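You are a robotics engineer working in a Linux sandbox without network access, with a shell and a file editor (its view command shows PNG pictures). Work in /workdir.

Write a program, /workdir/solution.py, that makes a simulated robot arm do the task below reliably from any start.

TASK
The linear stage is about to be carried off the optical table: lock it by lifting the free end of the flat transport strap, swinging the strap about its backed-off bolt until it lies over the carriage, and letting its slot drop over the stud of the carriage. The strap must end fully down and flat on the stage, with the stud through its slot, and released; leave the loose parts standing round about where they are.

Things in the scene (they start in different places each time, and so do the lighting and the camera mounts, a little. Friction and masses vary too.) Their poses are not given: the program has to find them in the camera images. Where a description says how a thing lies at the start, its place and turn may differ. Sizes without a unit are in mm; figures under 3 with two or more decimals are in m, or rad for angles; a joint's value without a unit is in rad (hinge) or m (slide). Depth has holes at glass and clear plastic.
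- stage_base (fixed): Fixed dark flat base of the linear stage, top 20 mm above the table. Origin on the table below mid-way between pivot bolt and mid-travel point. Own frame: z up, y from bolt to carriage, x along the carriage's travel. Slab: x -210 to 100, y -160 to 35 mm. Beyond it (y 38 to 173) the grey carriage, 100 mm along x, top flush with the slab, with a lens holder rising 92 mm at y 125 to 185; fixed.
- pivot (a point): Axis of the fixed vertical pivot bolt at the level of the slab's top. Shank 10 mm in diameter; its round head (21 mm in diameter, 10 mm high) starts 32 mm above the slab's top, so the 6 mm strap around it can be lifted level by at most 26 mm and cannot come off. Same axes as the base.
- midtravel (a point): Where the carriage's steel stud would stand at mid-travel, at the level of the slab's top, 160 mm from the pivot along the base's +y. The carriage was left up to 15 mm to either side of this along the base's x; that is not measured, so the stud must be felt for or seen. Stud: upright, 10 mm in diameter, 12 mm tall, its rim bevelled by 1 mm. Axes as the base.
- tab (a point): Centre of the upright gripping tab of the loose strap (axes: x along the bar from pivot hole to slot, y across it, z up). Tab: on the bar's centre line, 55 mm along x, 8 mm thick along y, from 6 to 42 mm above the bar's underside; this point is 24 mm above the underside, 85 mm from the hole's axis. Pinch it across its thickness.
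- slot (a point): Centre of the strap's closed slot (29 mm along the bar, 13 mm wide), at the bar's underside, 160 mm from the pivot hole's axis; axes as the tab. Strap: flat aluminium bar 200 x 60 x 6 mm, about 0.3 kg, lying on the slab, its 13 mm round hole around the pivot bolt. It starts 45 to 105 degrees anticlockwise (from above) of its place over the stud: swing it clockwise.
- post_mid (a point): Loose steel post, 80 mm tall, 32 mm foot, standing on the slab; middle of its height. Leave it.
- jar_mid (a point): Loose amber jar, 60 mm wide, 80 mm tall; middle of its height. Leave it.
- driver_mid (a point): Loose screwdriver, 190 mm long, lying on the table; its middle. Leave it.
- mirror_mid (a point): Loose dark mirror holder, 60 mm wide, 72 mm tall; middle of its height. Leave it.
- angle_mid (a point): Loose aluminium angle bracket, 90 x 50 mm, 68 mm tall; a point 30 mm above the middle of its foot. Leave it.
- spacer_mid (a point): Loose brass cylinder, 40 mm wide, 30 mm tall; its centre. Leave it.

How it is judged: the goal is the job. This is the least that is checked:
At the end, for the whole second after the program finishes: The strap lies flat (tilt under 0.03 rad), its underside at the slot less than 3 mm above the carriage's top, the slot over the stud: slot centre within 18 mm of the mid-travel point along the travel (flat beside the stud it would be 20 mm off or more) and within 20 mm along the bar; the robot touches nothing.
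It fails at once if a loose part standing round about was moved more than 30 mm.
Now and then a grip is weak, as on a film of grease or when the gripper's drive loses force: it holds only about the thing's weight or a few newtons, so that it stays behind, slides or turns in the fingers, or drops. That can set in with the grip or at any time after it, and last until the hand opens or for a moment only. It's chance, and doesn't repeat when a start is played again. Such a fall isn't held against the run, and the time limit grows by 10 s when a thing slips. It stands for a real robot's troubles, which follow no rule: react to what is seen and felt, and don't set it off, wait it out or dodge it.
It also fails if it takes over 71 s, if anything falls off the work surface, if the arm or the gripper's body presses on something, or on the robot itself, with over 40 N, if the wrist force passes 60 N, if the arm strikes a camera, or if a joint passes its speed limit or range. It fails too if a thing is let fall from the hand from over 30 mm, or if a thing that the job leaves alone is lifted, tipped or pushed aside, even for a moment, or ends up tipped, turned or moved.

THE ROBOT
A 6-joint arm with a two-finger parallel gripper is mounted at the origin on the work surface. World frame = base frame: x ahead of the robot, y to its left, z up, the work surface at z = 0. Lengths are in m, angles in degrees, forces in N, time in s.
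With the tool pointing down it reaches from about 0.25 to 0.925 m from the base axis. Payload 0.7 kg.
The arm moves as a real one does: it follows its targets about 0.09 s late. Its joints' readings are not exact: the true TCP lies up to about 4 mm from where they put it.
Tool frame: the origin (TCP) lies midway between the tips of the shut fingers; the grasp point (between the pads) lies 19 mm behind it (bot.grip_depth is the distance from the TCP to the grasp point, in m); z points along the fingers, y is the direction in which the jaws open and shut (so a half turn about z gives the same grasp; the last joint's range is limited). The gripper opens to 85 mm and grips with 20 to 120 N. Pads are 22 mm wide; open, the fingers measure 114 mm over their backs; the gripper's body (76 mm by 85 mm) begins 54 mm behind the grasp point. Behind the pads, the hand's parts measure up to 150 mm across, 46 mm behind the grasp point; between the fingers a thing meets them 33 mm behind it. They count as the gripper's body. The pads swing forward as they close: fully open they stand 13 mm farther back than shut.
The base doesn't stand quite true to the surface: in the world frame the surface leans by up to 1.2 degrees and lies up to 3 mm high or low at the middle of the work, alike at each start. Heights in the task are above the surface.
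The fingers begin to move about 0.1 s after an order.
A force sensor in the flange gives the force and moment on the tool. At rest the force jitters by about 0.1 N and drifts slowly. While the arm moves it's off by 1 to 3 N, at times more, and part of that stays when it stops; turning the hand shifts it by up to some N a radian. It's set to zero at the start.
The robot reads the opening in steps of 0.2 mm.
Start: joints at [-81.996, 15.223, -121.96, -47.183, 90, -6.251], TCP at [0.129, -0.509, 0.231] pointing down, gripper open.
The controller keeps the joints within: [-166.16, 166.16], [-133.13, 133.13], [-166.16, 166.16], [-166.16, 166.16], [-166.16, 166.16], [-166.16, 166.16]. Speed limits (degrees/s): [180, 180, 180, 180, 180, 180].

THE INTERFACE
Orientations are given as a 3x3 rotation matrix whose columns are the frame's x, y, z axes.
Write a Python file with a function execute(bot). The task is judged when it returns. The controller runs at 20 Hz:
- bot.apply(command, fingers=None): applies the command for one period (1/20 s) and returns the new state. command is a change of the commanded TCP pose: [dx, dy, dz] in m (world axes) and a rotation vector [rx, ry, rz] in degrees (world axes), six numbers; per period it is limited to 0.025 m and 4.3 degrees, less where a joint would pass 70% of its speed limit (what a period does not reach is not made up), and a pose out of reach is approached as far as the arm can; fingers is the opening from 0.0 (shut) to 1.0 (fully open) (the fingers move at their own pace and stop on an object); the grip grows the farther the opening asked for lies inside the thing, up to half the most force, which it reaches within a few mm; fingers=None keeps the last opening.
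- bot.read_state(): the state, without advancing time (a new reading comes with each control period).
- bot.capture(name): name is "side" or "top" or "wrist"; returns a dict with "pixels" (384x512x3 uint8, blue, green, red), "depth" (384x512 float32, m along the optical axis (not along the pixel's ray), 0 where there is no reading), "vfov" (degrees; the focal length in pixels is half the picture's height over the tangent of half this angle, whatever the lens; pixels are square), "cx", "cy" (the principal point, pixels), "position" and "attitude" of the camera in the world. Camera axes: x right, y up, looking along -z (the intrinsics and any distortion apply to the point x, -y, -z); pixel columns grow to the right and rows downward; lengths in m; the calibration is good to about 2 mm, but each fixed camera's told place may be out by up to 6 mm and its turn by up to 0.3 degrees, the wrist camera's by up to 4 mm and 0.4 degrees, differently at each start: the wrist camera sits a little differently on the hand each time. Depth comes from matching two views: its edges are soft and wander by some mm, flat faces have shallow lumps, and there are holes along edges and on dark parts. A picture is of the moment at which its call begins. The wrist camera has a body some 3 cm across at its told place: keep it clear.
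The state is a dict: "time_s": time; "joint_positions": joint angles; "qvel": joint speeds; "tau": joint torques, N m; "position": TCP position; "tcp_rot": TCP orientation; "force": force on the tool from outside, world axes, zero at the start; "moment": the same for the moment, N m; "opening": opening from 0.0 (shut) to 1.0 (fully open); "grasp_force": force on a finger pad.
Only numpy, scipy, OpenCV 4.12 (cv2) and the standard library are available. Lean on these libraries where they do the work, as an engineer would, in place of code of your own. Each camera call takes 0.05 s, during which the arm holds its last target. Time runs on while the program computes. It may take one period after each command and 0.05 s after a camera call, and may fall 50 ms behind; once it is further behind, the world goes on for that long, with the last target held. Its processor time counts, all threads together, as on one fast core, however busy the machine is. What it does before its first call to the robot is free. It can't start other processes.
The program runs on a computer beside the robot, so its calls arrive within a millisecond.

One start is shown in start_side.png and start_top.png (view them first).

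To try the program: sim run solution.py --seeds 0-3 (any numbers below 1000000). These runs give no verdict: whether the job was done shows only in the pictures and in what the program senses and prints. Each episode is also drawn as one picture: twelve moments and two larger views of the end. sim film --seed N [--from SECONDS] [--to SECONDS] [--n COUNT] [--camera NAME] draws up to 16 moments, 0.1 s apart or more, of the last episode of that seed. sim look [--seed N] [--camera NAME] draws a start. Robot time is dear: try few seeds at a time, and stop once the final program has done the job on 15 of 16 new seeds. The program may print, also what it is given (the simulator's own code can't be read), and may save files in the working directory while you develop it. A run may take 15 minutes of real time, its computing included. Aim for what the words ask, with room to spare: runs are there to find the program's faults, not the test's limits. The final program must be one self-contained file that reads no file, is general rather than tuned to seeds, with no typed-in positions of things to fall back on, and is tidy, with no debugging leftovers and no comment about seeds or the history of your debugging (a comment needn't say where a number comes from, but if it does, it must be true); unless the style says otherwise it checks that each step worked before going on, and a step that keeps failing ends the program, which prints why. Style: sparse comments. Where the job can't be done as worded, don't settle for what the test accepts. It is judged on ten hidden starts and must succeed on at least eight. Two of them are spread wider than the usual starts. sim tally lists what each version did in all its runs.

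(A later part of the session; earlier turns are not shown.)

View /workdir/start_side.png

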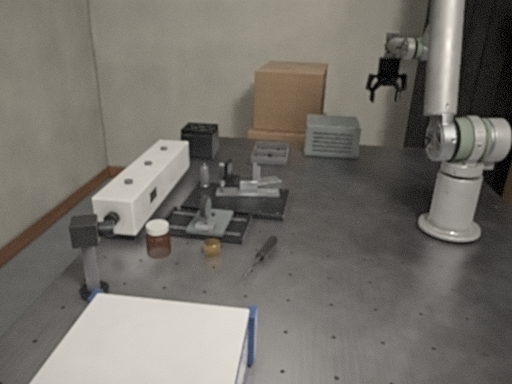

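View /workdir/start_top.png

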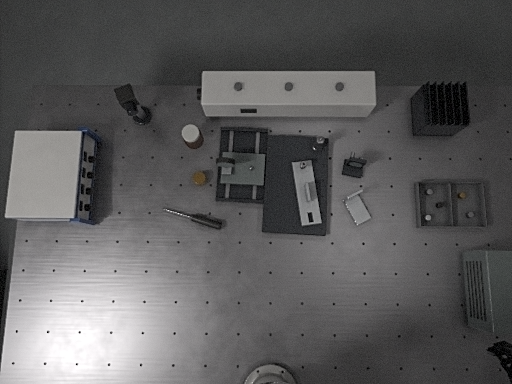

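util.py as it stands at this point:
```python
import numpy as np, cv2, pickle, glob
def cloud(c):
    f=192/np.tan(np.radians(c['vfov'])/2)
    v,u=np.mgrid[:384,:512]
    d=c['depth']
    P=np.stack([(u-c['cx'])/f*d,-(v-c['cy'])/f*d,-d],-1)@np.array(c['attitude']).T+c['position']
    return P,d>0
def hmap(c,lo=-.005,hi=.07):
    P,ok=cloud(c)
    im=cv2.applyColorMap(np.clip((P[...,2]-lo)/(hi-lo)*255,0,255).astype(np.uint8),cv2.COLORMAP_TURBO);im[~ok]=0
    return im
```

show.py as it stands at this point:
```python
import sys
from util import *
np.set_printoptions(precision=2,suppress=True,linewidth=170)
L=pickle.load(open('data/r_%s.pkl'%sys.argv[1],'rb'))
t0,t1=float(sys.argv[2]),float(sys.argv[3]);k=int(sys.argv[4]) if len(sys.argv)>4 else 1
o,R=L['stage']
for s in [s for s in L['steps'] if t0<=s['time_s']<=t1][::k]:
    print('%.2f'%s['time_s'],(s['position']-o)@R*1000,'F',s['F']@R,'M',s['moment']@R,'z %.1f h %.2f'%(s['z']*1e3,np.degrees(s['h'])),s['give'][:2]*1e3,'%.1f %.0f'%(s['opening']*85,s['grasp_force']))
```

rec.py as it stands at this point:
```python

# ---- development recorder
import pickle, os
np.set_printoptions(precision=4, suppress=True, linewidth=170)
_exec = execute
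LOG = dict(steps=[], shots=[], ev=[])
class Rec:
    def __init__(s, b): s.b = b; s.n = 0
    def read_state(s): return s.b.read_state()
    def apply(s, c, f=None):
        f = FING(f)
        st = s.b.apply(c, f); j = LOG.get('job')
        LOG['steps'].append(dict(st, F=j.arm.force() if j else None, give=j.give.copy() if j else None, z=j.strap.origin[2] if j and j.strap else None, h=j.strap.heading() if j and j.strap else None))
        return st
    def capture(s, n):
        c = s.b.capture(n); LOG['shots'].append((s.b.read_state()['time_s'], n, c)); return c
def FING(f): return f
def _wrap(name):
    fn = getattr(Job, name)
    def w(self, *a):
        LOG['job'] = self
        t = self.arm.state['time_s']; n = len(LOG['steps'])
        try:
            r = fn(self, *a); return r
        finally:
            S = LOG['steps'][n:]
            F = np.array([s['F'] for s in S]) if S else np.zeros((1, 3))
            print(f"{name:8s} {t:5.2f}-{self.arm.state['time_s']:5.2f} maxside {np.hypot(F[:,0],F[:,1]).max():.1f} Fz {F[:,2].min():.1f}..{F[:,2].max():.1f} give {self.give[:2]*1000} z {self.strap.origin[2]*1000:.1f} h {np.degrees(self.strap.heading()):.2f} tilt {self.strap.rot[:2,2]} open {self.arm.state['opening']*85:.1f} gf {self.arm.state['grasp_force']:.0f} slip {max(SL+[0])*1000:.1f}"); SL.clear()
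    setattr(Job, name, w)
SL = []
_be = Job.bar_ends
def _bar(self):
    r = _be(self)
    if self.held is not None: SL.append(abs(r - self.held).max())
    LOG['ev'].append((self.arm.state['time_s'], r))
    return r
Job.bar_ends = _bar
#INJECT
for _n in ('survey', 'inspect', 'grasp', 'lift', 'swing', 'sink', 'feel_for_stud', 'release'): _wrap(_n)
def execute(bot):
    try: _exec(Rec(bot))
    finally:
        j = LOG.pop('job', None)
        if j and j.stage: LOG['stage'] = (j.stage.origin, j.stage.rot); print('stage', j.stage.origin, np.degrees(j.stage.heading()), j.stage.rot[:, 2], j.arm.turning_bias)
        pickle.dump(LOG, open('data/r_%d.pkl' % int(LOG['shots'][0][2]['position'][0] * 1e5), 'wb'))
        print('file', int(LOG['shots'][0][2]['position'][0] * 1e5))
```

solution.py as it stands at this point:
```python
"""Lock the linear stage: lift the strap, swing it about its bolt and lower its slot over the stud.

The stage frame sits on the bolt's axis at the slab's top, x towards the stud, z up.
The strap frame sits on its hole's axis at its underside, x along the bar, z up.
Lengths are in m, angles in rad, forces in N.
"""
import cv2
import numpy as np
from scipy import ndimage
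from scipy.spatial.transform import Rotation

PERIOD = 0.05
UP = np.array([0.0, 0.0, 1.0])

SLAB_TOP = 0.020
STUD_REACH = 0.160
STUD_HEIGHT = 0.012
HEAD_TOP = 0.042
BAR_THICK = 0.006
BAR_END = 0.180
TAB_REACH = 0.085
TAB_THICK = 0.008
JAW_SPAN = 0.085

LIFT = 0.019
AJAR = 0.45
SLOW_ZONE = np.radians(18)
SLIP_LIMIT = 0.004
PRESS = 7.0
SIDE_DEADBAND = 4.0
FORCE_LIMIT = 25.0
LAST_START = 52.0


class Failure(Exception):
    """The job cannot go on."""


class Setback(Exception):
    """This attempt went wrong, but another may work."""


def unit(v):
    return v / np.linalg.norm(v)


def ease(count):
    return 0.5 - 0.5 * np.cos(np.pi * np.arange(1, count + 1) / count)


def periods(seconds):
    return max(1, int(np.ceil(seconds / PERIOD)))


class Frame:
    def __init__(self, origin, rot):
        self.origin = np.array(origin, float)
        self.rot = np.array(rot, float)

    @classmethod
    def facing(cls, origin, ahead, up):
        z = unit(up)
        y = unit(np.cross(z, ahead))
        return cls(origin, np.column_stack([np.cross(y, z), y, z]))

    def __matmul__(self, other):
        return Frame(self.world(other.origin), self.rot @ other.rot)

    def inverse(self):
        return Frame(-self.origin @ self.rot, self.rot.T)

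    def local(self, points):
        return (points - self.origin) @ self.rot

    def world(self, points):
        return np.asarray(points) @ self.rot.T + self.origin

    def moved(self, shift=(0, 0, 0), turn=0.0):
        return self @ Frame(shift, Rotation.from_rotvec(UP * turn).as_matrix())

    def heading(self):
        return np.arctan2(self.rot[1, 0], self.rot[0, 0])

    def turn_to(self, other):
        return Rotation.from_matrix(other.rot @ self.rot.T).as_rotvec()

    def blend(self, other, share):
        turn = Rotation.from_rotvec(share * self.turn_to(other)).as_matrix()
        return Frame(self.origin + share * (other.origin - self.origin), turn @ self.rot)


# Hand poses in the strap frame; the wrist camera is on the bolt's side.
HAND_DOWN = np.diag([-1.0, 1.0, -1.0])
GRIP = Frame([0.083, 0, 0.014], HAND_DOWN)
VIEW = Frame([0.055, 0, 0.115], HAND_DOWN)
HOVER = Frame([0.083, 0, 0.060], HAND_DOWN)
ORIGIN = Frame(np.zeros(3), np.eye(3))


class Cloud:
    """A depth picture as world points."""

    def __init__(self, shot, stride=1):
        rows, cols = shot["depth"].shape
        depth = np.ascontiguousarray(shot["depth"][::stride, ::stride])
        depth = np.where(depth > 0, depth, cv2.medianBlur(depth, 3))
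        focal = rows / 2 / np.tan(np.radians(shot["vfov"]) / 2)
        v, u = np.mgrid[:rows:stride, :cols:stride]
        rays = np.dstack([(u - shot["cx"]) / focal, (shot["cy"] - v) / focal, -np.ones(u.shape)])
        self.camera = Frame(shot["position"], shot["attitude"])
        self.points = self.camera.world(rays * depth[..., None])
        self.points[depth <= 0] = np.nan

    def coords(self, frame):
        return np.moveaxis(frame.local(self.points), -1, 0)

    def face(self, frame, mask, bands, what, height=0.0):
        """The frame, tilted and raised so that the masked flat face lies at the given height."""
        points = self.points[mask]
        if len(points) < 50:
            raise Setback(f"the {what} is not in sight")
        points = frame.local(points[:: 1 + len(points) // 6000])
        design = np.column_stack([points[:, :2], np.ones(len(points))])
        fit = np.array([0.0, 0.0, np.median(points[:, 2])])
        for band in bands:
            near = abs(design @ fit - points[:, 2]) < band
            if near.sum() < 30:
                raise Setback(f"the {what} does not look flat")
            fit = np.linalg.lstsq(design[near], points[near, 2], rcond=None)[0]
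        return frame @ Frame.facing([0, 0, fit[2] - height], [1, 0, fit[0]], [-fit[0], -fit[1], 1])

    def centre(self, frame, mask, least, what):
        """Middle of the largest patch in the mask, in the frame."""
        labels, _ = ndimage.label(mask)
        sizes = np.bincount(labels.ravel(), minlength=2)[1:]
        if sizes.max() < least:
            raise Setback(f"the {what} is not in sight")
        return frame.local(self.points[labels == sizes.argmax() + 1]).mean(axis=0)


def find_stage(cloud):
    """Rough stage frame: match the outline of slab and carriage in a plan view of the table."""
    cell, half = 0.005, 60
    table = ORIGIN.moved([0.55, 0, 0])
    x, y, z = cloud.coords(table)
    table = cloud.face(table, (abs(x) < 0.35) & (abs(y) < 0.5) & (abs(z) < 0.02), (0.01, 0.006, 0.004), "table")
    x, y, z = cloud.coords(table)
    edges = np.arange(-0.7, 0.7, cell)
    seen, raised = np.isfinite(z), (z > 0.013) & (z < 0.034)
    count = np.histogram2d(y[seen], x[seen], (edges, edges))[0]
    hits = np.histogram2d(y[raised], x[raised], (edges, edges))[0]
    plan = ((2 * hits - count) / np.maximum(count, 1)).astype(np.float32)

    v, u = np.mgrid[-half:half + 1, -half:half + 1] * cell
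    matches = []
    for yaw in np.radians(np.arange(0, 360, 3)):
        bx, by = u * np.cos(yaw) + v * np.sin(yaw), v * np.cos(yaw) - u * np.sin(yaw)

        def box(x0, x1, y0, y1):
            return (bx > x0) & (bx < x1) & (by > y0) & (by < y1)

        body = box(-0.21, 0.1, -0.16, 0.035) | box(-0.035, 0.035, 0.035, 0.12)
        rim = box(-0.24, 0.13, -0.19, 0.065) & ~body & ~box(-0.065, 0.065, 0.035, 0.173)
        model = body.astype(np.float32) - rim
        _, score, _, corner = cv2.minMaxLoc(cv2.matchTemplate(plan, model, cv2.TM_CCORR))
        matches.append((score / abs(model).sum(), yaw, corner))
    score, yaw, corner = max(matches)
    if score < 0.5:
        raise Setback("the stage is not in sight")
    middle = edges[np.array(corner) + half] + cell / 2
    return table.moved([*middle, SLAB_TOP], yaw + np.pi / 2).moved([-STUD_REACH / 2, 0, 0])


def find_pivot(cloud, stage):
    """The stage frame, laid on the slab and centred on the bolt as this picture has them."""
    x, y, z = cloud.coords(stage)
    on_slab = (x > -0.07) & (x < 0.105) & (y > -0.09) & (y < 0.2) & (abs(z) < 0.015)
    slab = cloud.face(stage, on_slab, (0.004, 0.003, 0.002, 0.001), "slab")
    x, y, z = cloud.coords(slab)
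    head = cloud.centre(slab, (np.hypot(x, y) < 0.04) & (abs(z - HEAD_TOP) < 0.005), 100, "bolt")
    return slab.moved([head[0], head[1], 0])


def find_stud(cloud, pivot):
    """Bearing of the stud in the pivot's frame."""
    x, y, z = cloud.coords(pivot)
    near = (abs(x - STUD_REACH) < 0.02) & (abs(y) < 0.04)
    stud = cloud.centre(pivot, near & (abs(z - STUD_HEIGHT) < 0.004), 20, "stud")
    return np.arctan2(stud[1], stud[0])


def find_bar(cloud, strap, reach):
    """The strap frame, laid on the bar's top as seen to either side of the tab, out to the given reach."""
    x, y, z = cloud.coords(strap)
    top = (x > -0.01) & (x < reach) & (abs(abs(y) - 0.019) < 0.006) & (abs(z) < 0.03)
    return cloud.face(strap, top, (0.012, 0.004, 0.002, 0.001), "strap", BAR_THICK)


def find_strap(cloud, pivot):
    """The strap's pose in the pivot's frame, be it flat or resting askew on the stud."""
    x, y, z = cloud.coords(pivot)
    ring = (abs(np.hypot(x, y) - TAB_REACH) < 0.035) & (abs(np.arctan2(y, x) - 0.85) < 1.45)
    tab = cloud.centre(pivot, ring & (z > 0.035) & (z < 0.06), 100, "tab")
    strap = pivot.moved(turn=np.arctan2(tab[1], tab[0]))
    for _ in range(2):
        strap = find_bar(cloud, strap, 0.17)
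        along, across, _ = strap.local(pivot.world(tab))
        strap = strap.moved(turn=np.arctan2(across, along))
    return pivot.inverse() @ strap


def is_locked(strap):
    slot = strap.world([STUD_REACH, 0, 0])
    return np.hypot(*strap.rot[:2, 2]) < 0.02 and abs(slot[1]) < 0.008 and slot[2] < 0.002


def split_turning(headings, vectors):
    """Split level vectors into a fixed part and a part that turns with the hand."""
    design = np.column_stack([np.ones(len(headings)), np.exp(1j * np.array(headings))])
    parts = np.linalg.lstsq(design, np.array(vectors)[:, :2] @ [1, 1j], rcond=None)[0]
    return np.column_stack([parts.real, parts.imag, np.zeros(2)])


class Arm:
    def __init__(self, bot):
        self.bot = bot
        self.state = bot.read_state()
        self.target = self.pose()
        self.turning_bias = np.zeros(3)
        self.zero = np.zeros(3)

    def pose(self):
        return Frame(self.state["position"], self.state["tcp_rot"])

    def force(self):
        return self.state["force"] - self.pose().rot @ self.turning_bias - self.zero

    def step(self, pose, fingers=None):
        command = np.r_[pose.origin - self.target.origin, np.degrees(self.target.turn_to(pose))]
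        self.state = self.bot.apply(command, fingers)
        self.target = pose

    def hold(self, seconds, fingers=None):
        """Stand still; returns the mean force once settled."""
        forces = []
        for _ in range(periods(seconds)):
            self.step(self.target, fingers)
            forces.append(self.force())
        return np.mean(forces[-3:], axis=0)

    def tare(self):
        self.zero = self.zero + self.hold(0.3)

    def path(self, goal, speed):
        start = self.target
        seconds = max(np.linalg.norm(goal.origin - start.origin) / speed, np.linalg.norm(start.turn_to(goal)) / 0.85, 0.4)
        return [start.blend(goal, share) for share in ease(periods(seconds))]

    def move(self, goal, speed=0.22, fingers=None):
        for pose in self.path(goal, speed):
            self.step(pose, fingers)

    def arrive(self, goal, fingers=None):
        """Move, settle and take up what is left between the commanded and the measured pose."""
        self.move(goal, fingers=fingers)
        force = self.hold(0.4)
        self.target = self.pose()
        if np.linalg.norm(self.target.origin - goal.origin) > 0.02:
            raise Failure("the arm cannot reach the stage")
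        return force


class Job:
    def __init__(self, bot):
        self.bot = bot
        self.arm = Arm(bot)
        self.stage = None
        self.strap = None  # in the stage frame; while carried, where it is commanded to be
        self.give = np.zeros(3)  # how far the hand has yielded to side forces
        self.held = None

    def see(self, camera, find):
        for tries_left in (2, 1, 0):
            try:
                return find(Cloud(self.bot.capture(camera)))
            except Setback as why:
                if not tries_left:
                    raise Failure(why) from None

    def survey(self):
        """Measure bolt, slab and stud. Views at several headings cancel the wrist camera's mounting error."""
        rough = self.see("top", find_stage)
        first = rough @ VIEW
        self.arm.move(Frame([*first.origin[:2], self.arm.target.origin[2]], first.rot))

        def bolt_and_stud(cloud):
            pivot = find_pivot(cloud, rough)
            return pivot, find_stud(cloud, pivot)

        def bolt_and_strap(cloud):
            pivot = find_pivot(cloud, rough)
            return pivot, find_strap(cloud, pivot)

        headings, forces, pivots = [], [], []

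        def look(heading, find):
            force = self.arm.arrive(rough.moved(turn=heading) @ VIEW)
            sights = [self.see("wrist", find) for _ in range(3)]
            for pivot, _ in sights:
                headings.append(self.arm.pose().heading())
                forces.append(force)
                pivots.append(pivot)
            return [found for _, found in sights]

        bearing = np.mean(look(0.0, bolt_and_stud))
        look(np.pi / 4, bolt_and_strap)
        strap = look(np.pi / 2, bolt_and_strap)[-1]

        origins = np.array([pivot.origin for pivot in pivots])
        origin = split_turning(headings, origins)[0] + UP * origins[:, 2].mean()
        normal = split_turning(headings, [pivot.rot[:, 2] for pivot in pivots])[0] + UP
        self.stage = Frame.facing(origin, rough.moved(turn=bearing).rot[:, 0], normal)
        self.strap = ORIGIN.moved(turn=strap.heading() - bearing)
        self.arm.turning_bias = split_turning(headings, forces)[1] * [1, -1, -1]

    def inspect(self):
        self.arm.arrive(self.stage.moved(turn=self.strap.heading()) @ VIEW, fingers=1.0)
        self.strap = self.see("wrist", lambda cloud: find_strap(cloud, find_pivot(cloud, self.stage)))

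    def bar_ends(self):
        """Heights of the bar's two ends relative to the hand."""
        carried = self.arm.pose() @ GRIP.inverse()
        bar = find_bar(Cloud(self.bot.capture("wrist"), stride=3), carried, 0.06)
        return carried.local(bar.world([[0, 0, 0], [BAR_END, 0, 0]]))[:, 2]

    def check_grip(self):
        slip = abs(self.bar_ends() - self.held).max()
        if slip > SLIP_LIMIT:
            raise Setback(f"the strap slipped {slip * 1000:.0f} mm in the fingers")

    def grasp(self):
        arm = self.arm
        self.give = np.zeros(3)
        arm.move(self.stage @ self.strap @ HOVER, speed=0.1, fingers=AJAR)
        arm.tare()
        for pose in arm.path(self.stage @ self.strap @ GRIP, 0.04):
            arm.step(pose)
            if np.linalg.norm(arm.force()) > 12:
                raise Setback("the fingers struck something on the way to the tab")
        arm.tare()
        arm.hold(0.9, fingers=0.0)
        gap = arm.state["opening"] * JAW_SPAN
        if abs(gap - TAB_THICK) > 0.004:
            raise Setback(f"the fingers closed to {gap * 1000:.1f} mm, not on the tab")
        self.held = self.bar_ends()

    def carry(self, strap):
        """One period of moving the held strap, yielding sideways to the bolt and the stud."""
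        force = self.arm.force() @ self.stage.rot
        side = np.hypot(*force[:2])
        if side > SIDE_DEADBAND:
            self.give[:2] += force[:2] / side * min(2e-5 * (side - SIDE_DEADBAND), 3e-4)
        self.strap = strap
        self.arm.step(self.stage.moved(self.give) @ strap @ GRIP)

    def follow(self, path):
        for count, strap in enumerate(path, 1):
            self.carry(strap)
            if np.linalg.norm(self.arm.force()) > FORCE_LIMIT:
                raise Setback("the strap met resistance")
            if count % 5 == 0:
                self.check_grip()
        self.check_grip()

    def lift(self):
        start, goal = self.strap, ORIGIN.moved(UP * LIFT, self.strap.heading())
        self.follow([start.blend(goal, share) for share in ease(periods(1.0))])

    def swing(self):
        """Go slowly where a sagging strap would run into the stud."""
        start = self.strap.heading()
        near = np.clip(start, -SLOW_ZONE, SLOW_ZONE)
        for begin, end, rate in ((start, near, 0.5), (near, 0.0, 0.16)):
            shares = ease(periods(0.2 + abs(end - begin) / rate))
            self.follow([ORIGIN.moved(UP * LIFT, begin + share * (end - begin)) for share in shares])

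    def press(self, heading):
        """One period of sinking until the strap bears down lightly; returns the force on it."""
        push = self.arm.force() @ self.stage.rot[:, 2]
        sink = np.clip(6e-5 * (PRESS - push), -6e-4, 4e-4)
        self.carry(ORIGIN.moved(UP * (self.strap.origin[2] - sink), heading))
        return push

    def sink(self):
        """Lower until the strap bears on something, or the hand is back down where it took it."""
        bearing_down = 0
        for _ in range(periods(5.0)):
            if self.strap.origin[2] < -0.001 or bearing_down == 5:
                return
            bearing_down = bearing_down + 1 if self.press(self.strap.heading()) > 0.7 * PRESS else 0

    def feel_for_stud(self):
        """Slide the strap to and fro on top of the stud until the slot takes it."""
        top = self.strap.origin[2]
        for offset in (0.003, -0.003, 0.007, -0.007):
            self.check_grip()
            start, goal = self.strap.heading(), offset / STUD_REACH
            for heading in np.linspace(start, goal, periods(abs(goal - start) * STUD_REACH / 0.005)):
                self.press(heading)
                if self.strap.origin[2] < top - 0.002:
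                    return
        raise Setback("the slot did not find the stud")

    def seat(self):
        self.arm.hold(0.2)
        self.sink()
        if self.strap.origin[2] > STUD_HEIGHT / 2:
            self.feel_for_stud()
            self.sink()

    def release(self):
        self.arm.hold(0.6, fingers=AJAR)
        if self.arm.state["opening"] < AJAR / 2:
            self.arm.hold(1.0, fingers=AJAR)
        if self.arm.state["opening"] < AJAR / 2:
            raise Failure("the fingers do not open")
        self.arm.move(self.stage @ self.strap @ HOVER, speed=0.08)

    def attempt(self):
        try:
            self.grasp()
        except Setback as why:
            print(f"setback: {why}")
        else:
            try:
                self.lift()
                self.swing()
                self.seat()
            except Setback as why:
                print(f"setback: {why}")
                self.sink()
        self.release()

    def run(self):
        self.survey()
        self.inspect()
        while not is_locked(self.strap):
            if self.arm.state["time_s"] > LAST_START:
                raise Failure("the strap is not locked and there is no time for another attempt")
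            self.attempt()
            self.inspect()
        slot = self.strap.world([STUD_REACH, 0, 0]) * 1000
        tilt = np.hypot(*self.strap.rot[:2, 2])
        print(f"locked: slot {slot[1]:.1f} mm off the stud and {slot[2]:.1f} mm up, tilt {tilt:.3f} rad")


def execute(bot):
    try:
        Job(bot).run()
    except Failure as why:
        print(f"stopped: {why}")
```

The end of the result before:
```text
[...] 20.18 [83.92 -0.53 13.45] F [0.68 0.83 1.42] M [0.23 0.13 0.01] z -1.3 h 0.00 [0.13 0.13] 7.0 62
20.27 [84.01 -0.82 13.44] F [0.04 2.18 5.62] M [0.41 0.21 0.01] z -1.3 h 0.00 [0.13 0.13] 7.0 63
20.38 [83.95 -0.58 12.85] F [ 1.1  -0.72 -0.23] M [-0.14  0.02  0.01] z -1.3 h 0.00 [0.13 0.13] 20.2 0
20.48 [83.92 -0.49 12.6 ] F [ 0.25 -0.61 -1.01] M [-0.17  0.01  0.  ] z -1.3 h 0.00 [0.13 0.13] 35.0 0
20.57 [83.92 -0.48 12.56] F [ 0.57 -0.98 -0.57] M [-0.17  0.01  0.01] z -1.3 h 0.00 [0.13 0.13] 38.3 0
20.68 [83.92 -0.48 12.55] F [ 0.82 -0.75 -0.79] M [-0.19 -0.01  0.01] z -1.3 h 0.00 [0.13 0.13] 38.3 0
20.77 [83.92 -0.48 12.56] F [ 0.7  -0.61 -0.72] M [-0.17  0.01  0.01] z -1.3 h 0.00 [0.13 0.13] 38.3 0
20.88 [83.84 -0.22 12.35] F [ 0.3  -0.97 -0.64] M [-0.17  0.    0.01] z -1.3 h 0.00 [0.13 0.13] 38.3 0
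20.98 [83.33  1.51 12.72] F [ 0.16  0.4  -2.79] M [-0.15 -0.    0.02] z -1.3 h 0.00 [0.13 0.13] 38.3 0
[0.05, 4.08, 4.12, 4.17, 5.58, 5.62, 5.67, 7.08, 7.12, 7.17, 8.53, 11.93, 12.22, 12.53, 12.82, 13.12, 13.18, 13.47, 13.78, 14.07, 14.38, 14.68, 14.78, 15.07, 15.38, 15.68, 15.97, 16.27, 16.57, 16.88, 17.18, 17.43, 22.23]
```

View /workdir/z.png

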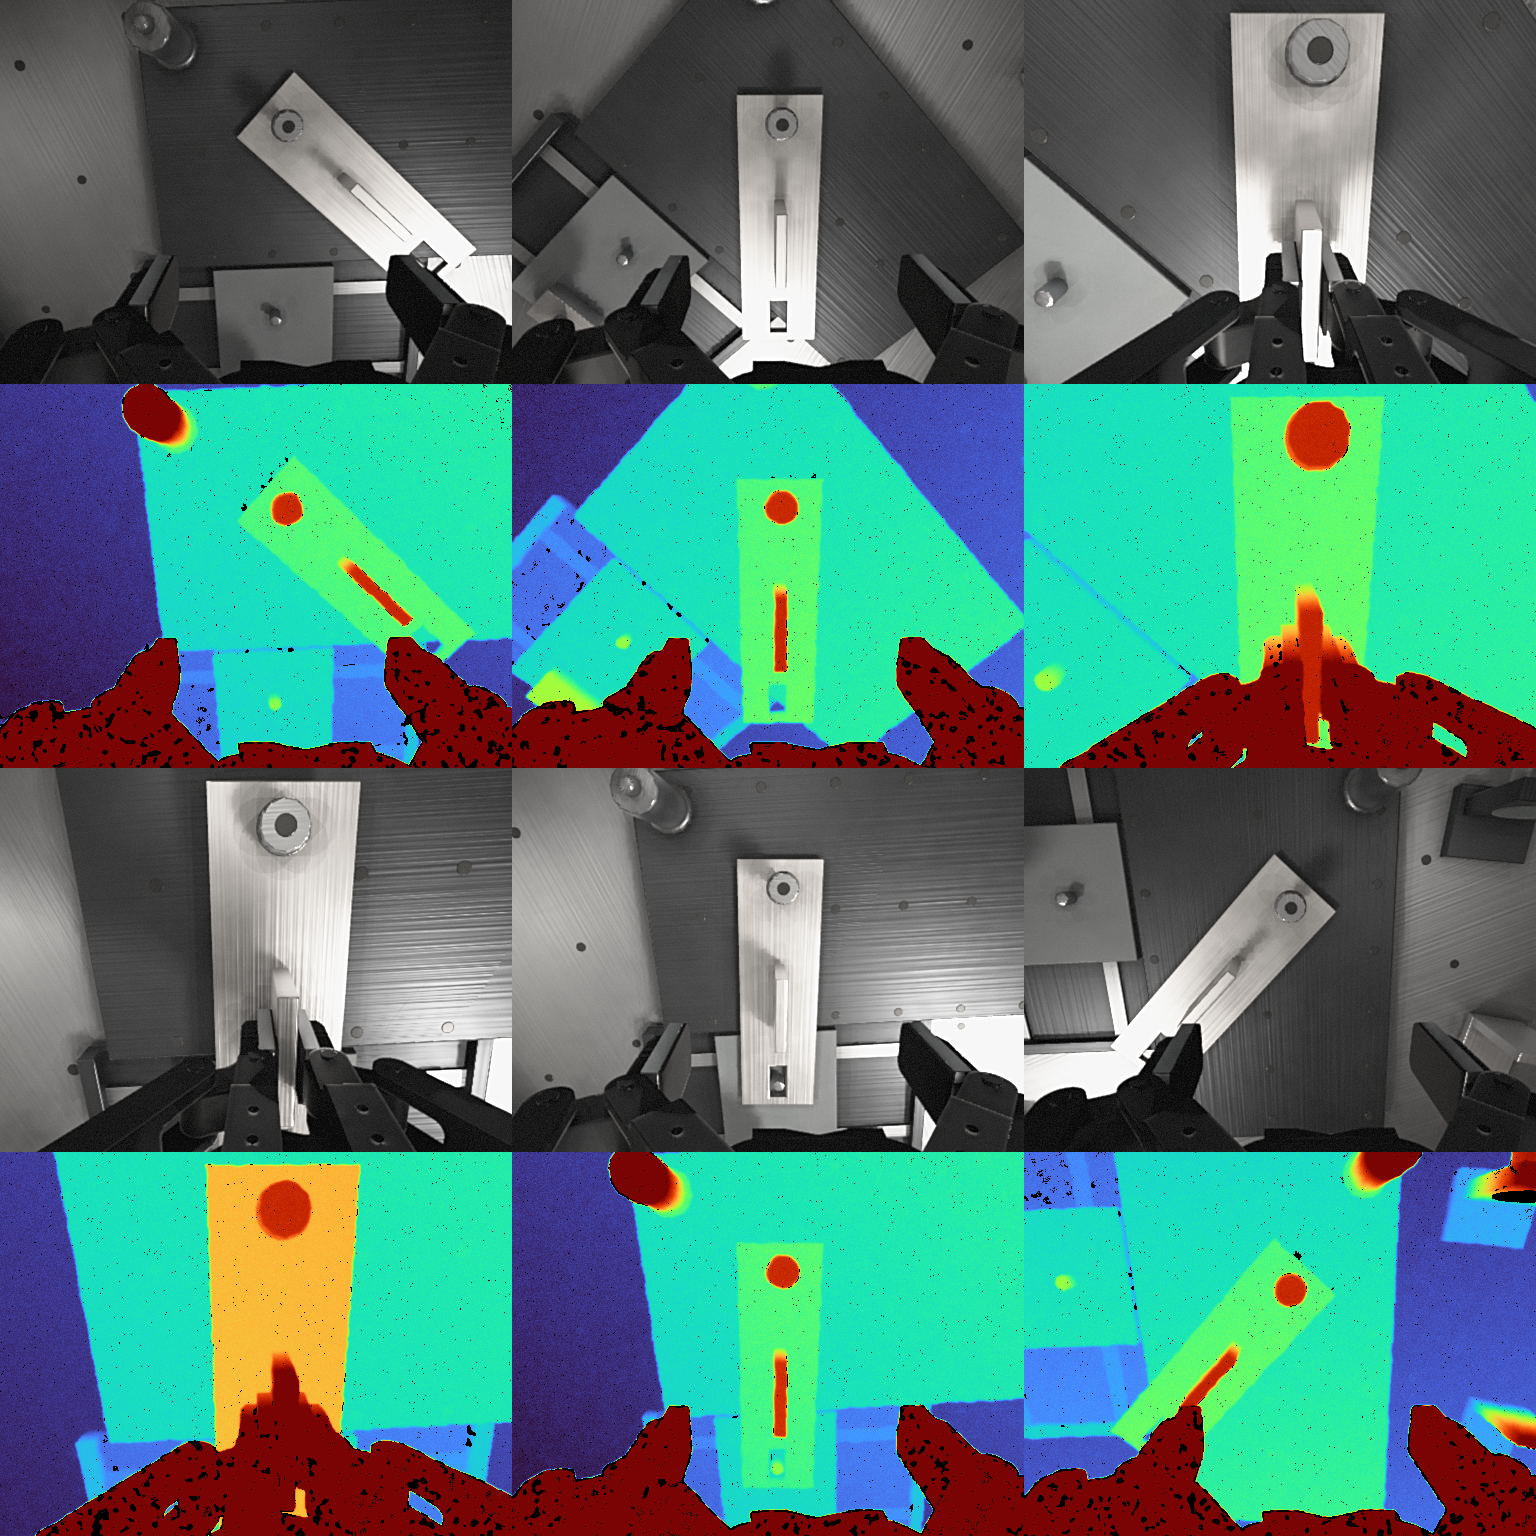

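```bash
cd /workdir; python3 - <<'E'
s=open('solution.py').read()
def rep(a,b):
    global s
    assert s.count(a)==1,a
    s=s.replace(a,b)
rep('''        """Move, settle and take up what is left between the commanded and the measured pose."""
        self.move(goal, fingers=fingers)
        force = self.hold(0.4)
        self.target = self.pose()
        if np.linalg.norm(self.target.origin - goal.origin) > 0.02:
''','''        self.move(goal, fingers=fingers)
        force = self.hold(0.4)
        if np.linalg.norm(self.pose().origin - goal.origin) > 0.01:
''')
rep("(start, near, 0.5), (near, 0.0, 0.16)","(start, near, 0.33), (near, 0.0, 0.16)")
rep("PRESS = 7.0","PRESS = 6.0")
rep('''        self.arm.hold(0.2)
        self.sink()''','''        self.arm.tare()
        self.sink()''')
open('solution.py','w').write(s)
E
cat > t2.py <<'E'
import sys
from util import *
from solution import *
np.set_printoptions(precision=2,suppress=True,linewidth=170)
for f in sys.argv[1:]:
    L=pickle.load(open('data/r_%s.pkl'%f,'rb'));st=Frame(*L['stage'])
    for i in range(1,11):
        c=Cloud(L['shots'][i][2]);p=find_pivot(c,st)
        hand=Frame.facing(st.origin,-c.camera.rot[:,1],st.rot[:,2])
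        try: b=find_stud(c,p)*160
        except Exception: b=np.nan
        print(i,hand.local(p.origin)*1000,p.rot[:,2]@hand.rot*1000,'stud %.2f'%b,'strap %.2f'%np.degrees(find_strap(c,p).heading()))
E
python3 t2.py 39321 37607
cat > mk.py <<'E'
import sys
inj={'none':'',
'aim':'''
_sv=Job.survey
def _s(self):
    _sv(self); self.stage=self.stage.moved(turn=%s/160); self.strap=self.strap.moved(turn=-(%s)/160)
Job.survey=_s
''',
'loose':'''
_st={'on':False,'done':False}
def FING(f):
    j=LOG.get('job')
    if _st['on'] and f is not None and f>0.3: _st['on']=False;_st['done']=True
    if j and j.held is not None and not _st['done'] and not _st['on'] and np.degrees(j.strap.heading())<%s:
        _st['on']=True;print('loosened at',j.arm.state['time_s'],%s)
    return 0.1 if _st['on'] else f
'''}[sys.argv[1]]
if inj: inj=inj%(sys.argv[2],sys.argv[2])
open(sys.argv[3],'w').write(open('solution.py').read()+open('rec.py').read().replace('#INJECT',inj))
E
python3 mk.py aim -5 dA.py; python3 mk.py loose 8 dB.py; python3 mk.py loose 17 dC.py
sim run dA.py --seeds 2; sim run dB.py --seeds 3; sim run dC.py --seeds 4
```

```text
1 [ 2.69  0.14 -0.09] [ -1.47   5.57 999.98] stud 0.04 strap 49.27
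2 [ 2.92  0.18 -0.07] [ -1.31   5.84 999.98] stud -0.11 strap 49.30
3 [ 2.79  0.33 -0.11] [ -1.57   5.59 999.98] stud 0.04 strap 49.18
4 [ 2.79  0.26 -0.02] [ -1.25   5.66 999.98] stud -0.24 strap 49.39
5 [ 2.72  0.51 -0.06] [ -1.85   5.68 999.98] stud -0.35 strap 49.12
6 [ 2.79  0.32 -0.04] [ -1.46   5.67 999.98] stud -0.44 strap 49.27
7 [2.62 0.26 0.08] [ -1.52   5.59 999.98] stud 0.52 strap 49.41
8 [2.87 0.06 0.08] [ -1.88   6.19 999.98] stud 0.36 strap 49.42
9 [2.8  0.3  0.09] [ -1.44   5.72 999.98] stud 0.59 strap 49.15
10 [2.89 0.37 0.01] [ -1.68   5.93 999.98] stud 0.15 strap 49.36
1 [ 2.09 -3.18 -0.08] [  -2.23    1.67 1000.  ] stud -0.21 strap 74.83
2 [ 2.33 -3.25 -0.03] [  -1.81    1.82 1000.  ] stud 0.09 strap 74.99
3 [ 2.22 -3.15 -0.07] [  -1.94    1.7  1000.  ] stud 0.08 strap 74.92
4 [ 2.22 -3.3  -0.02] [  -2.      1.74 1000.  ] stud -1.85 strap 75.23
5 [ 2.18 -3.14 -0.02] [  -2.34    2.01 1000.  ] stud -1.85 strap 75.04
6 [ 2.37 -3.29 -0.01] [  -2.12    2.03 1000.  ] stud -1.74 strap 75.30
7 [ 2.25 -3.19  0.03] [  -2.24    2.16 1000.  ] stud -0.08 strap 75.05
8 [ 2.19 -3.15  0.05] [  -1.96    2.02 1000.  ] stud 0.39 strap 74.93
9 [ 2.26 -3.26  0.03] [  -1.99    1.98 1000.  ] stud -0.24 strap 75.02
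10 [ 2.03 -3.02  0.05] [  -2.01    2.01 1000.  ] stud 0.10 strap 75.15
seed 2: ran (29.75 s, 0.25 s of it while the program computed)
  peaks (forces smoothed over 0.04 s; joint_speed as a share of its limit): {'wrist_N': 8.75, 'joint_speed': 0.43}
  printed:
    survey    0.00- 7.37 maxside 3.6 Fz -4.1..2.9 give [0. 0.] z 0.0 h 57.40 tilt [0. 0.] open 85.0 gf 0 slip 0.0
    inspect   7.37- 8.62 maxside 3.3 Fz -1.1..1.7 give [0. 0.] z 0.0 h 57.18 tilt [0.0002 0.0002] open 85.0 gf 0 slip 0.0
    grasp     8.62-11.97 maxside 3.2 Fz -1.7..2.1 give [0. 0.] z 0.0 h 57.18 tilt [0.0002 0.0002] open 7.0 gf 62 slip 0.0
    lift     11.97-13.17 maxside 1.9 Fz -4.4..3.7 give [0. 0.] z 19.0 h 57.18 tilt [-0.  0.] open 7.0 gf 61 slip 0.5
    swing    13.17-18.67 maxside 5.7 Fz -5.3..-1.9 give [0.0493 0.0242] z 19.0 h 0.00 tilt [0. 0.] open 7.0 gf 61 slip 0.4
    sink     19.02-20.62 maxside 1.9 Fz -0.5..6.5 give [0.0493 0.0242] z 9.9 h 0.00 tilt [0. 0.] open 7.0 gf 62 slip 0.0
    feel_for_stud 20.62-24.97 maxside 6.2 Fz -0.7..13.0 give [ 0.1533 -0.1136] z 7.8 h 1.96 tilt [0. 0.] open 7.0 gf 61 slip 1.0
    sink     24.97-26.32 maxside 1.7 Fz -0.8..2.6 give [ 0.1533 -0.1136] z -1.2 h 1.96 tilt [0. 0.] open 7.0 gf 62 slip 0.0
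    release  26.32-27.52 maxside 2.0 Fz 0.7..7.1 give [ 0.1533 -0.1136] z -1.2 h 1.96 tilt [0. 0.] open 38.3 gf 0 slip 0.0
    inspect  27.52-28.32 maxside 2.1 Fz 0.9..4.8 give [ 0.1533 -0.1136] z 0.1 h 1.16 tilt [ 0.0004 -0.0001] open 85.0 gf 0 slip 0.0
    locked: slot 3.2 mm off the stud and 0.0 mm up, tilt 0.000 rad
    stage [ 0.5745 -0.0175  0.0176] 71.3643823365097 [0.019  0.0042 0.9998] [ 0.6741 -1.8188 -0.    ]
    file 38759
seed 2 drawn, picture: /workdir/pics/film_8_2.png
1 run
seed 3: ran (36.04 s, 0.34 s of it while the program computed)
  peaks (forces smoothed over 0.04 s; joint_speed as a share of its limit): {'wrist_N': 5.04, 'joint_speed': 0.43}
  printed:
    survey    0.00- 6.90 maxside 3.8 Fz -2.9..1.9 give [0. 0.] z 0.0 h 71.58 tilt [0. 0.] open 85.0 gf 0 slip 0.0
    inspect   6.90- 7.85 maxside 3.1 Fz -1.7..0.0 give [0. 0.] z 0.0 h 71.55 tilt [-0.0014  0.0003] open 85.0 gf 0 slip 0.0
    grasp     7.85-11.25 maxside 4.2 Fz -1.3..1.7 give [0. 0.] z 0.0 h 71.55 tilt [-0.0014  0.0003] open 6.8 gf 62 slip 0.0
    lift     11.25-12.45 maxside 1.7 Fz -4.2..3.5 give [0. 0.] z 19.0 h 71.55 tilt [ 0. -0.] open 6.8 gf 61 slip 0.4
    loosened at 17.6 8
    swing    12.45-18.00 maxside 4.6 Fz -4.9..0.5 give [ 0.0131 -0.0107] z 19.0 h 4.13 tilt [0. 0.] open 8.5 gf 0 slip 18.5
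    setback: the strap slipped 19 mm in the fingers
    sink     18.00-21.30 maxside 2.1 Fz -0.4..2.0 give [ 0.0131 -0.0107] z -1.2 h 4.13 tilt [0. 0.] open 8.5 gf 0 slip 0.0
    release  21.30-22.50 maxside 1.9 Fz -1.7..1.5 give [ 0.0131 -0.0107] z -1.2 h 4.13 tilt [0. 0.] open 38.3 gf 0 slip 0.0
    inspect  22.50-23.30 maxside 3.1 Fz -1.1..3.0 give [ 0.0131 -0.0107] z 1.1 h 4.32 tilt [-0.0693 -0.0057] open 85.0 gf 0 slip 0.0
    grasp    23.30-26.55 maxside 2.0 Fz -1.2..1.7 give [0. 0.] z 1.1 h 4.32 tilt [-0.0693 -0.0057] open 6.8 gf 61 slip 0.4
    lift     26.55-27.75 maxside 3.9 Fz -4.7..4.0 give [0. 0.] z 19.0 h 4.32 tilt [-0. -0.] open 6.8 gf 61 slip 0.5
    swing    27.75-28.90 maxside 2.5 Fz -4.7..-2.6 give [0. 0.] z 19.0 h 0.00 tilt [0. 0.] open 6.8 gf 61 slip 0.4
    sink     29.25-32.50 maxside 1.7 Fz -0.6..7.7 give [0. 0.] z -0.6 h 0.00 tilt [0. 0.] open 6.8 gf 62 slip 0.0
    release  32.50-33.70 maxside 2.6 Fz 2.2..7.6 give [0. 0.] z -0.6 h 0.00 tilt [0. 0.] open 38.3 gf 0 slip 0.0
    inspect  33.70-34.50 maxside 2.5 Fz 0.6..3.9 give [0. 0.] z 0.0 h -0.00 tilt [0.0004 0.0002] open 85.0 gf 0 slip 0.0
    locked: slot -0.0 mm off the stud and -0.0 mm up, tilt 0.000 rad
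    stage [ 0.6162 -0.1758  0.0195] 99.81528027957842 [0.0188 0.0037 0.9998] [-0.2511 -1.3412 -0.    ]
    file 40064
seed 3 drawn, picture: /workdir/pics/film_9_3.png
1 run
seed 4: stopped at 35.30 s: the program stopped with an error, or used up its computing time (35.3 s, 0.15 s of it while the program computed)
  peaks (forces smoothed over 0.04 s; joint_speed as a share of its limit): {'wrist_N': 6.26, 'joint_speed': 0.43}
  printed:
    Traceback (most recent call last):
      File "/workdir/dC.py", line 512, in execute
        pickle.dump(LOG, open('data/r_%d.pkl' % int(LOG['shots'][0][2]['position'][0] * 1e5), 'wb'))
        ~~~~~~~~~~~^^^^^^^^^^^^^^^^^^^^^^^^^^^^^^^^^^^^^^^^^^^^^^^^^^^^^^^^^^^^^^^^^^^^^^^^^^^^^^^^^
    OSError: [Errno 27] File too large
    survey    0.00- 6.95 maxside 5.3 Fz -3.3..3.1 give [0. 0.] z 0.0 h 74.81 tilt [0. 0.] open 85.0 gf 0 slip 0.0
    inspect   6.95- 7.90 maxside 5.6 Fz -0.8..1.1 give [0. 0.] z 0.0 h 74.88 tilt [0.0002 0.0004] open 85.0 gf 0 slip 0.0
    grasp     7.90-11.30 maxside 6.1 Fz -2.2..2.1 give [0. 0.] z 0.0 h 74.88 tilt [0.0002 0.0004] open 7.0 gf 61 slip 0.0
    lift     11.30-12.50 maxside 1.3 Fz -4.4..2.5 give [0. 0.] z 19.0 h 74.88 tilt [-0.  0.] open 7.0 gf 61 slip 0.6
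    loosened at 16.9 17
    swing    12.50-17.10 maxside 5.8 Fz -4.9..-0.3 give [0.0903 0.0033] z 19.0 h 15.80 tilt [0. 0.] open 8.5 gf 0 slip 18.9
    setback: the strap slipped 19 mm in the fingers
    sink     17.10-20.20 maxside 2.7 Fz -0.6..1.3 give [0.0903 0.0033] z -1.3 h 15.80 tilt [0. 0.] open 8.5 gf 0 slip 0.0
    release  20.20-21.40 maxside 2.1 Fz -2.3..1.0 give [0.0903 0.0033] z -1.3 h 15.80 tilt [0. 0.] open 38.3 gf 0 slip 0.0
    inspect  21.40-22.20 maxside 2.1 Fz -2.1..1.0 give [0.0903 0.0033] z 0.1 h 16.06 tilt [ 0.0005 -0.0006] open 85.0 gf 0 slip 0.0
    grasp    22.20-25.55 maxside 2.1 Fz -1.7..2.0 give [0. 0.] z 0.1 h 16.06 tilt [ 0.0005 -0.0006] open 7.0 gf 61 slip 0.2
    lift     25.55-26.75 maxside 1.7 Fz -4.5..3.7 give [0. 0.] z 19.0 h 16.06 tilt [-0. -0.] open 7.0 gf 61 slip 0.4
    swing    26.75-29.45 maxside 1.8 Fz -4.4..-2.1 give [0. 0.] z 19.0 h 0.00 tilt [0. 0.] open 7.0 gf 61 slip 0.3
    sink     29.85-33.25 maxside 1.7 Fz -0.1..7.1 give [0. 0.] z -0.5 h 0.00 tilt [0. 0.] open 7.0 gf 62 slip 0.0
    release  33.25-34.45 maxside 1.8 Fz 0.7..6.9 give [0. 0.] z -0.5 h 0.00 tilt [0. 0.] open 38.3 gf 0 slip 0.0
    inspect  34.45-35.25 maxside 2.5 Fz 2.0..5.1 give [0. 0.] z 0.0 h 0.36 tilt [-0.0007 -0.0013] open 85.0 gf 0 slip 0.0
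    locked: slot 1.0 mm off the stud and 0.1 mm up, tilt 0.001 rad
    stage [ 0.5681 -0.1407  0.015 ] 72.97634483199133 [0.0191 0.004  0.9998] [ 1.6809  4.1748 -0.    ]
seed 4 drawn, picture: /workdir/pics/film_10_4.png
1 run
```

```bash
cd /workdir; python3 - <<'E'
s=open('solution.py').read()
def rep(a,b):
    global s
    assert s.count(a)==1,a
    s=s.replace(a,b)
a=s.index("        def bolt_and_stud(cloud):");b=s.index("        origins = np.array")
s=s[:a]+'''        headings, forces, pivots = [], [], []

        def look(heading, find=lambda cloud, pivot: None):
            def measure(cloud):
                pivot = find_pivot(cloud, rough)
                return pivot, find(cloud, pivot)

            forces.append(self.arm.arrive(rough.moved(turn=heading) @ VIEW))
            headings.append(self.arm.pose().heading())
            pivot, found = self.see("wrist", measure)
            pivots.append(pivot)
            return found

        bearing = look(0.0, find_stud)
        look(np.pi / 4)
        strap = look(np.pi / 2, find_strap)

'''+s[b:]
rep('''        self.arm.turning_bias = split_turning(headings, forces)[1] * [1, -1, -1]
''','''        self.arm.turning_bias = split_turning(headings, forces)[1] * [1, -1, -1]  # the tool points down
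''')
rep('''    def check_grip(self):
''','''    def check_force(self):
        if np.linalg.norm(self.arm.force()) > FORCE_LIMIT:
            raise Setback("the strap met resistance")

    def check_grip(self):
''')
rep('''            if np.linalg.norm(self.arm.force()) > FORCE_LIMIT:
                raise Setback("the strap met resistance")
            if count''','''            self.check_force()
            if count''')
rep('''                self.press(heading)
''','''                self.press(heading)
                self.check_force()
''')
open('solution.py','w').write(s)
r=open('rec.py').read()
r=r.replace("c = s.b.capture(n); LOG['shots'].append((s.b.read_state()['time_s'], n, c)); return c","c = s.b.capture(n); st = s.b.read_state()\n        if st['opening'] > .9: LOG['shots'].append((st['time_s'], n, c))\n        return c")
open('rec.py','w').write(r)
E
rm data/r_*; python3 mk.py loose 12.6 dB.py; python3 mk.py loose 200 dC.py
sim run dB.py --seeds 5; sim run dC.py --seeds 6
```

```text
seed 5: ran (34.76 s, 0.21 s of it while the program computed)
  peaks (forces smoothed over 0.04 s; joint_speed as a share of its limit): {'wrist_N': 7.39, 'joint_speed': 0.44}
  printed:
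    survey    0.00- 7.06 maxside 4.1 Fz -2.6..2.8 give [0. 0.] z 0.0 h 54.60 tilt [0. 0.] open 85.0 gf 0 slip 0.0
    inspect   7.06- 8.11 maxside 5.3 Fz -0.7..1.0 give [0. 0.] z 0.0 h 54.59 tilt [-0. -0.] open 85.0 gf 0 slip 0.0
    grasp     8.11-11.46 maxside 4.7 Fz -1.8..2.1 give [0. 0.] z 0.0 h 54.59 tilt [-0. -0.] open 7.0 gf 62 slip 0.0
    lift     11.46-12.66 maxside 1.3 Fz -4.8..2.8 give [0. 0.] z 19.0 h 54.59 tilt [0. 0.] open 7.0 gf 61 slip 0.3
    loosened at 16.3083 12.6
    swing    12.66-16.51 maxside 5.9 Fz -6.0..-0.4 give [0.1836 0.0167] z 19.0 h 10.28 tilt [0. 0.] open 8.5 gf 0 slip 18.2
    setback: the strap slipped 18 mm in the fingers
    sink     16.51-20.21 maxside 2.1 Fz -0.8..6.5 give [0.1836 0.0167] z 1.5 h 10.28 tilt [0. 0.] open 8.5 gf 3 slip 0.0
    release  20.21-21.41 maxside 3.8 Fz -0.8..7.7 give [0.1836 0.0167] z 1.5 h 10.28 tilt [0. 0.] open 38.3 gf 0 slip 0.0
    inspect  21.41-22.21 maxside 1.9 Fz -1.7..1.3 give [0.1836 0.0167] z 1.2 h 3.79 tilt [-0.0686 -0.0049] open 85.0 gf 0 slip 0.0
    grasp    22.21-25.46 maxside 2.6 Fz -1.5..2.1 give [0. 0.] z 1.2 h 3.79 tilt [-0.0686 -0.0049] open 7.0 gf 62 slip 0.2
    lift     25.46-26.66 maxside 1.7 Fz -4.7..4.1 give [0. 0.] z 19.0 h 3.79 tilt [-0. -0.] open 7.0 gf 61 slip 0.4
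    swing    26.66-27.76 maxside 2.7 Fz -4.4..-2.9 give [0. 0.] z 19.0 h 0.00 tilt [0. 0.] open 7.0 gf 61 slip 0.4
    sink     28.11-31.36 maxside 1.6 Fz -0.5..7.8 give [0. 0.] z -0.5 h 0.00 tilt [0. 0.] open 7.0 gf 62 slip 0.0
    release  31.36-32.56 maxside 2.4 Fz 2.0..7.8 give [0. 0.] z -0.5 h 0.00 tilt [0. 0.] open 38.3 gf 0 slip 0.0
    inspect  32.56-33.36 maxside 2.3 Fz -0.9..4.8 give [0. 0.] z 0.0 h -0.33 tilt [-0.0004  0.0006] open 85.0 gf 0 slip 0.0
    locked: slot -0.9 mm off the stud and 0.1 mm up, tilt 0.001 rad
    stage [ 0.6156 -0.0795  0.0154] 87.34382046992279 [0.0189 0.004  0.9998] [-2.4746  0.0758 -0.    ]
    file 38587
seed 5 drawn, picture: /workdir/pics/film_11_5.png
1 run
seed 6: ran (35.7 s, 0.25 s of it while the program computed)
  peaks (forces smoothed over 0.04 s; joint_speed as a share of its limit): {'wrist_N': 5.41, 'joint_speed': 0.43}
  printed:
    survey    0.00- 7.48 maxside 6.1 Fz -2.4..2.3 give [0. 0.] z 0.0 h 100.98 tilt [0. 0.] open 85.0 gf 0 slip 0.0
    inspect   7.48- 8.33 maxside 5.1 Fz -0.0..1.2 give [0. 0.] z -0.0 h 100.93 tilt [ 0.0002 -0.0006] open 85.0 gf 0 slip 0.0
    grasp     8.33-11.68 maxside 5.7 Fz -1.4..2.3 give [0. 0.] z -0.0 h 100.93 tilt [ 0.0002 -0.0006] open 6.8 gf 62 slip 0.0
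    loosened at 11.6833 200
    lift     11.68-12.28 maxside 0.6 Fz -1.3..1.2 give [0. 0.] z 9.5 h 100.93 tilt [ 0.0001 -0.0003] open 8.5 gf 0 slip 6.5
    setback: the strap slipped 6 mm in the fingers
    sink     12.28-13.68 maxside 1.2 Fz -1.6..0.1 give [0. 0.] z -1.1 h 100.93 tilt [0. 0.] open 8.5 gf 0 slip 0.0
    release  13.68-14.88 maxside 1.4 Fz -2.2..-0.1 give [0. 0.] z -1.1 h 100.93 tilt [0. 0.] open 38.3 gf 0 slip 0.0
    inspect  14.88-15.68 maxside 2.0 Fz -2.3..0.7 give [0. 0.] z 0.0 h 101.72 tilt [-0.0007 -0.    ] open 85.0 gf 0 slip 0.0
    grasp    15.68-19.08 maxside 1.9 Fz -2.0..2.0 give [0. 0.] z 0.0 h 101.72 tilt [-0.0007 -0.    ] open 6.8 gf 62 slip 0.2
    lift     19.08-20.28 maxside 2.3 Fz -4.5..4.7 give [0. 0.] z 19.0 h 101.72 tilt [ 0. -0.] open 6.8 gf 61 slip 0.6
    swing    20.28-28.58 maxside 3.9 Fz -5.2..-2.5 give [0. 0.] z 19.0 h 0.00 tilt [0. 0.] open 6.8 gf 61 slip 1.0
    sink     28.93-32.28 maxside 1.7 Fz -0.2..5.3 give [0. 0.] z -1.0 h 0.00 tilt [0. 0.] open 6.8 gf 62 slip 0.0
    release  32.28-33.48 maxside 1.7 Fz 3.4..7.3 give [0. 0.] z -1.0 h 0.00 tilt [0. 0.] open 38.3 gf 0 slip 0.0
    inspect  33.48-34.28 maxside 2.9 Fz 2.2..6.8 give [0. 0.] z 0.0 h 0.04 tilt [-0.0006  0.0012] open 85.0 gf 0 slip 0.0
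    locked: slot 0.1 mm off the stud and 0.1 mm up, tilt 0.001 rad
    stage [0.6646 0.0031 0.019 ] 81.35118967075739 [0.019  0.0045 0.9998] [-2.8114 -2.7211 -0.    ]
    file 41307
seed 6 drawn, picture: /workdir/pics/film_12_6.png
1 run
```

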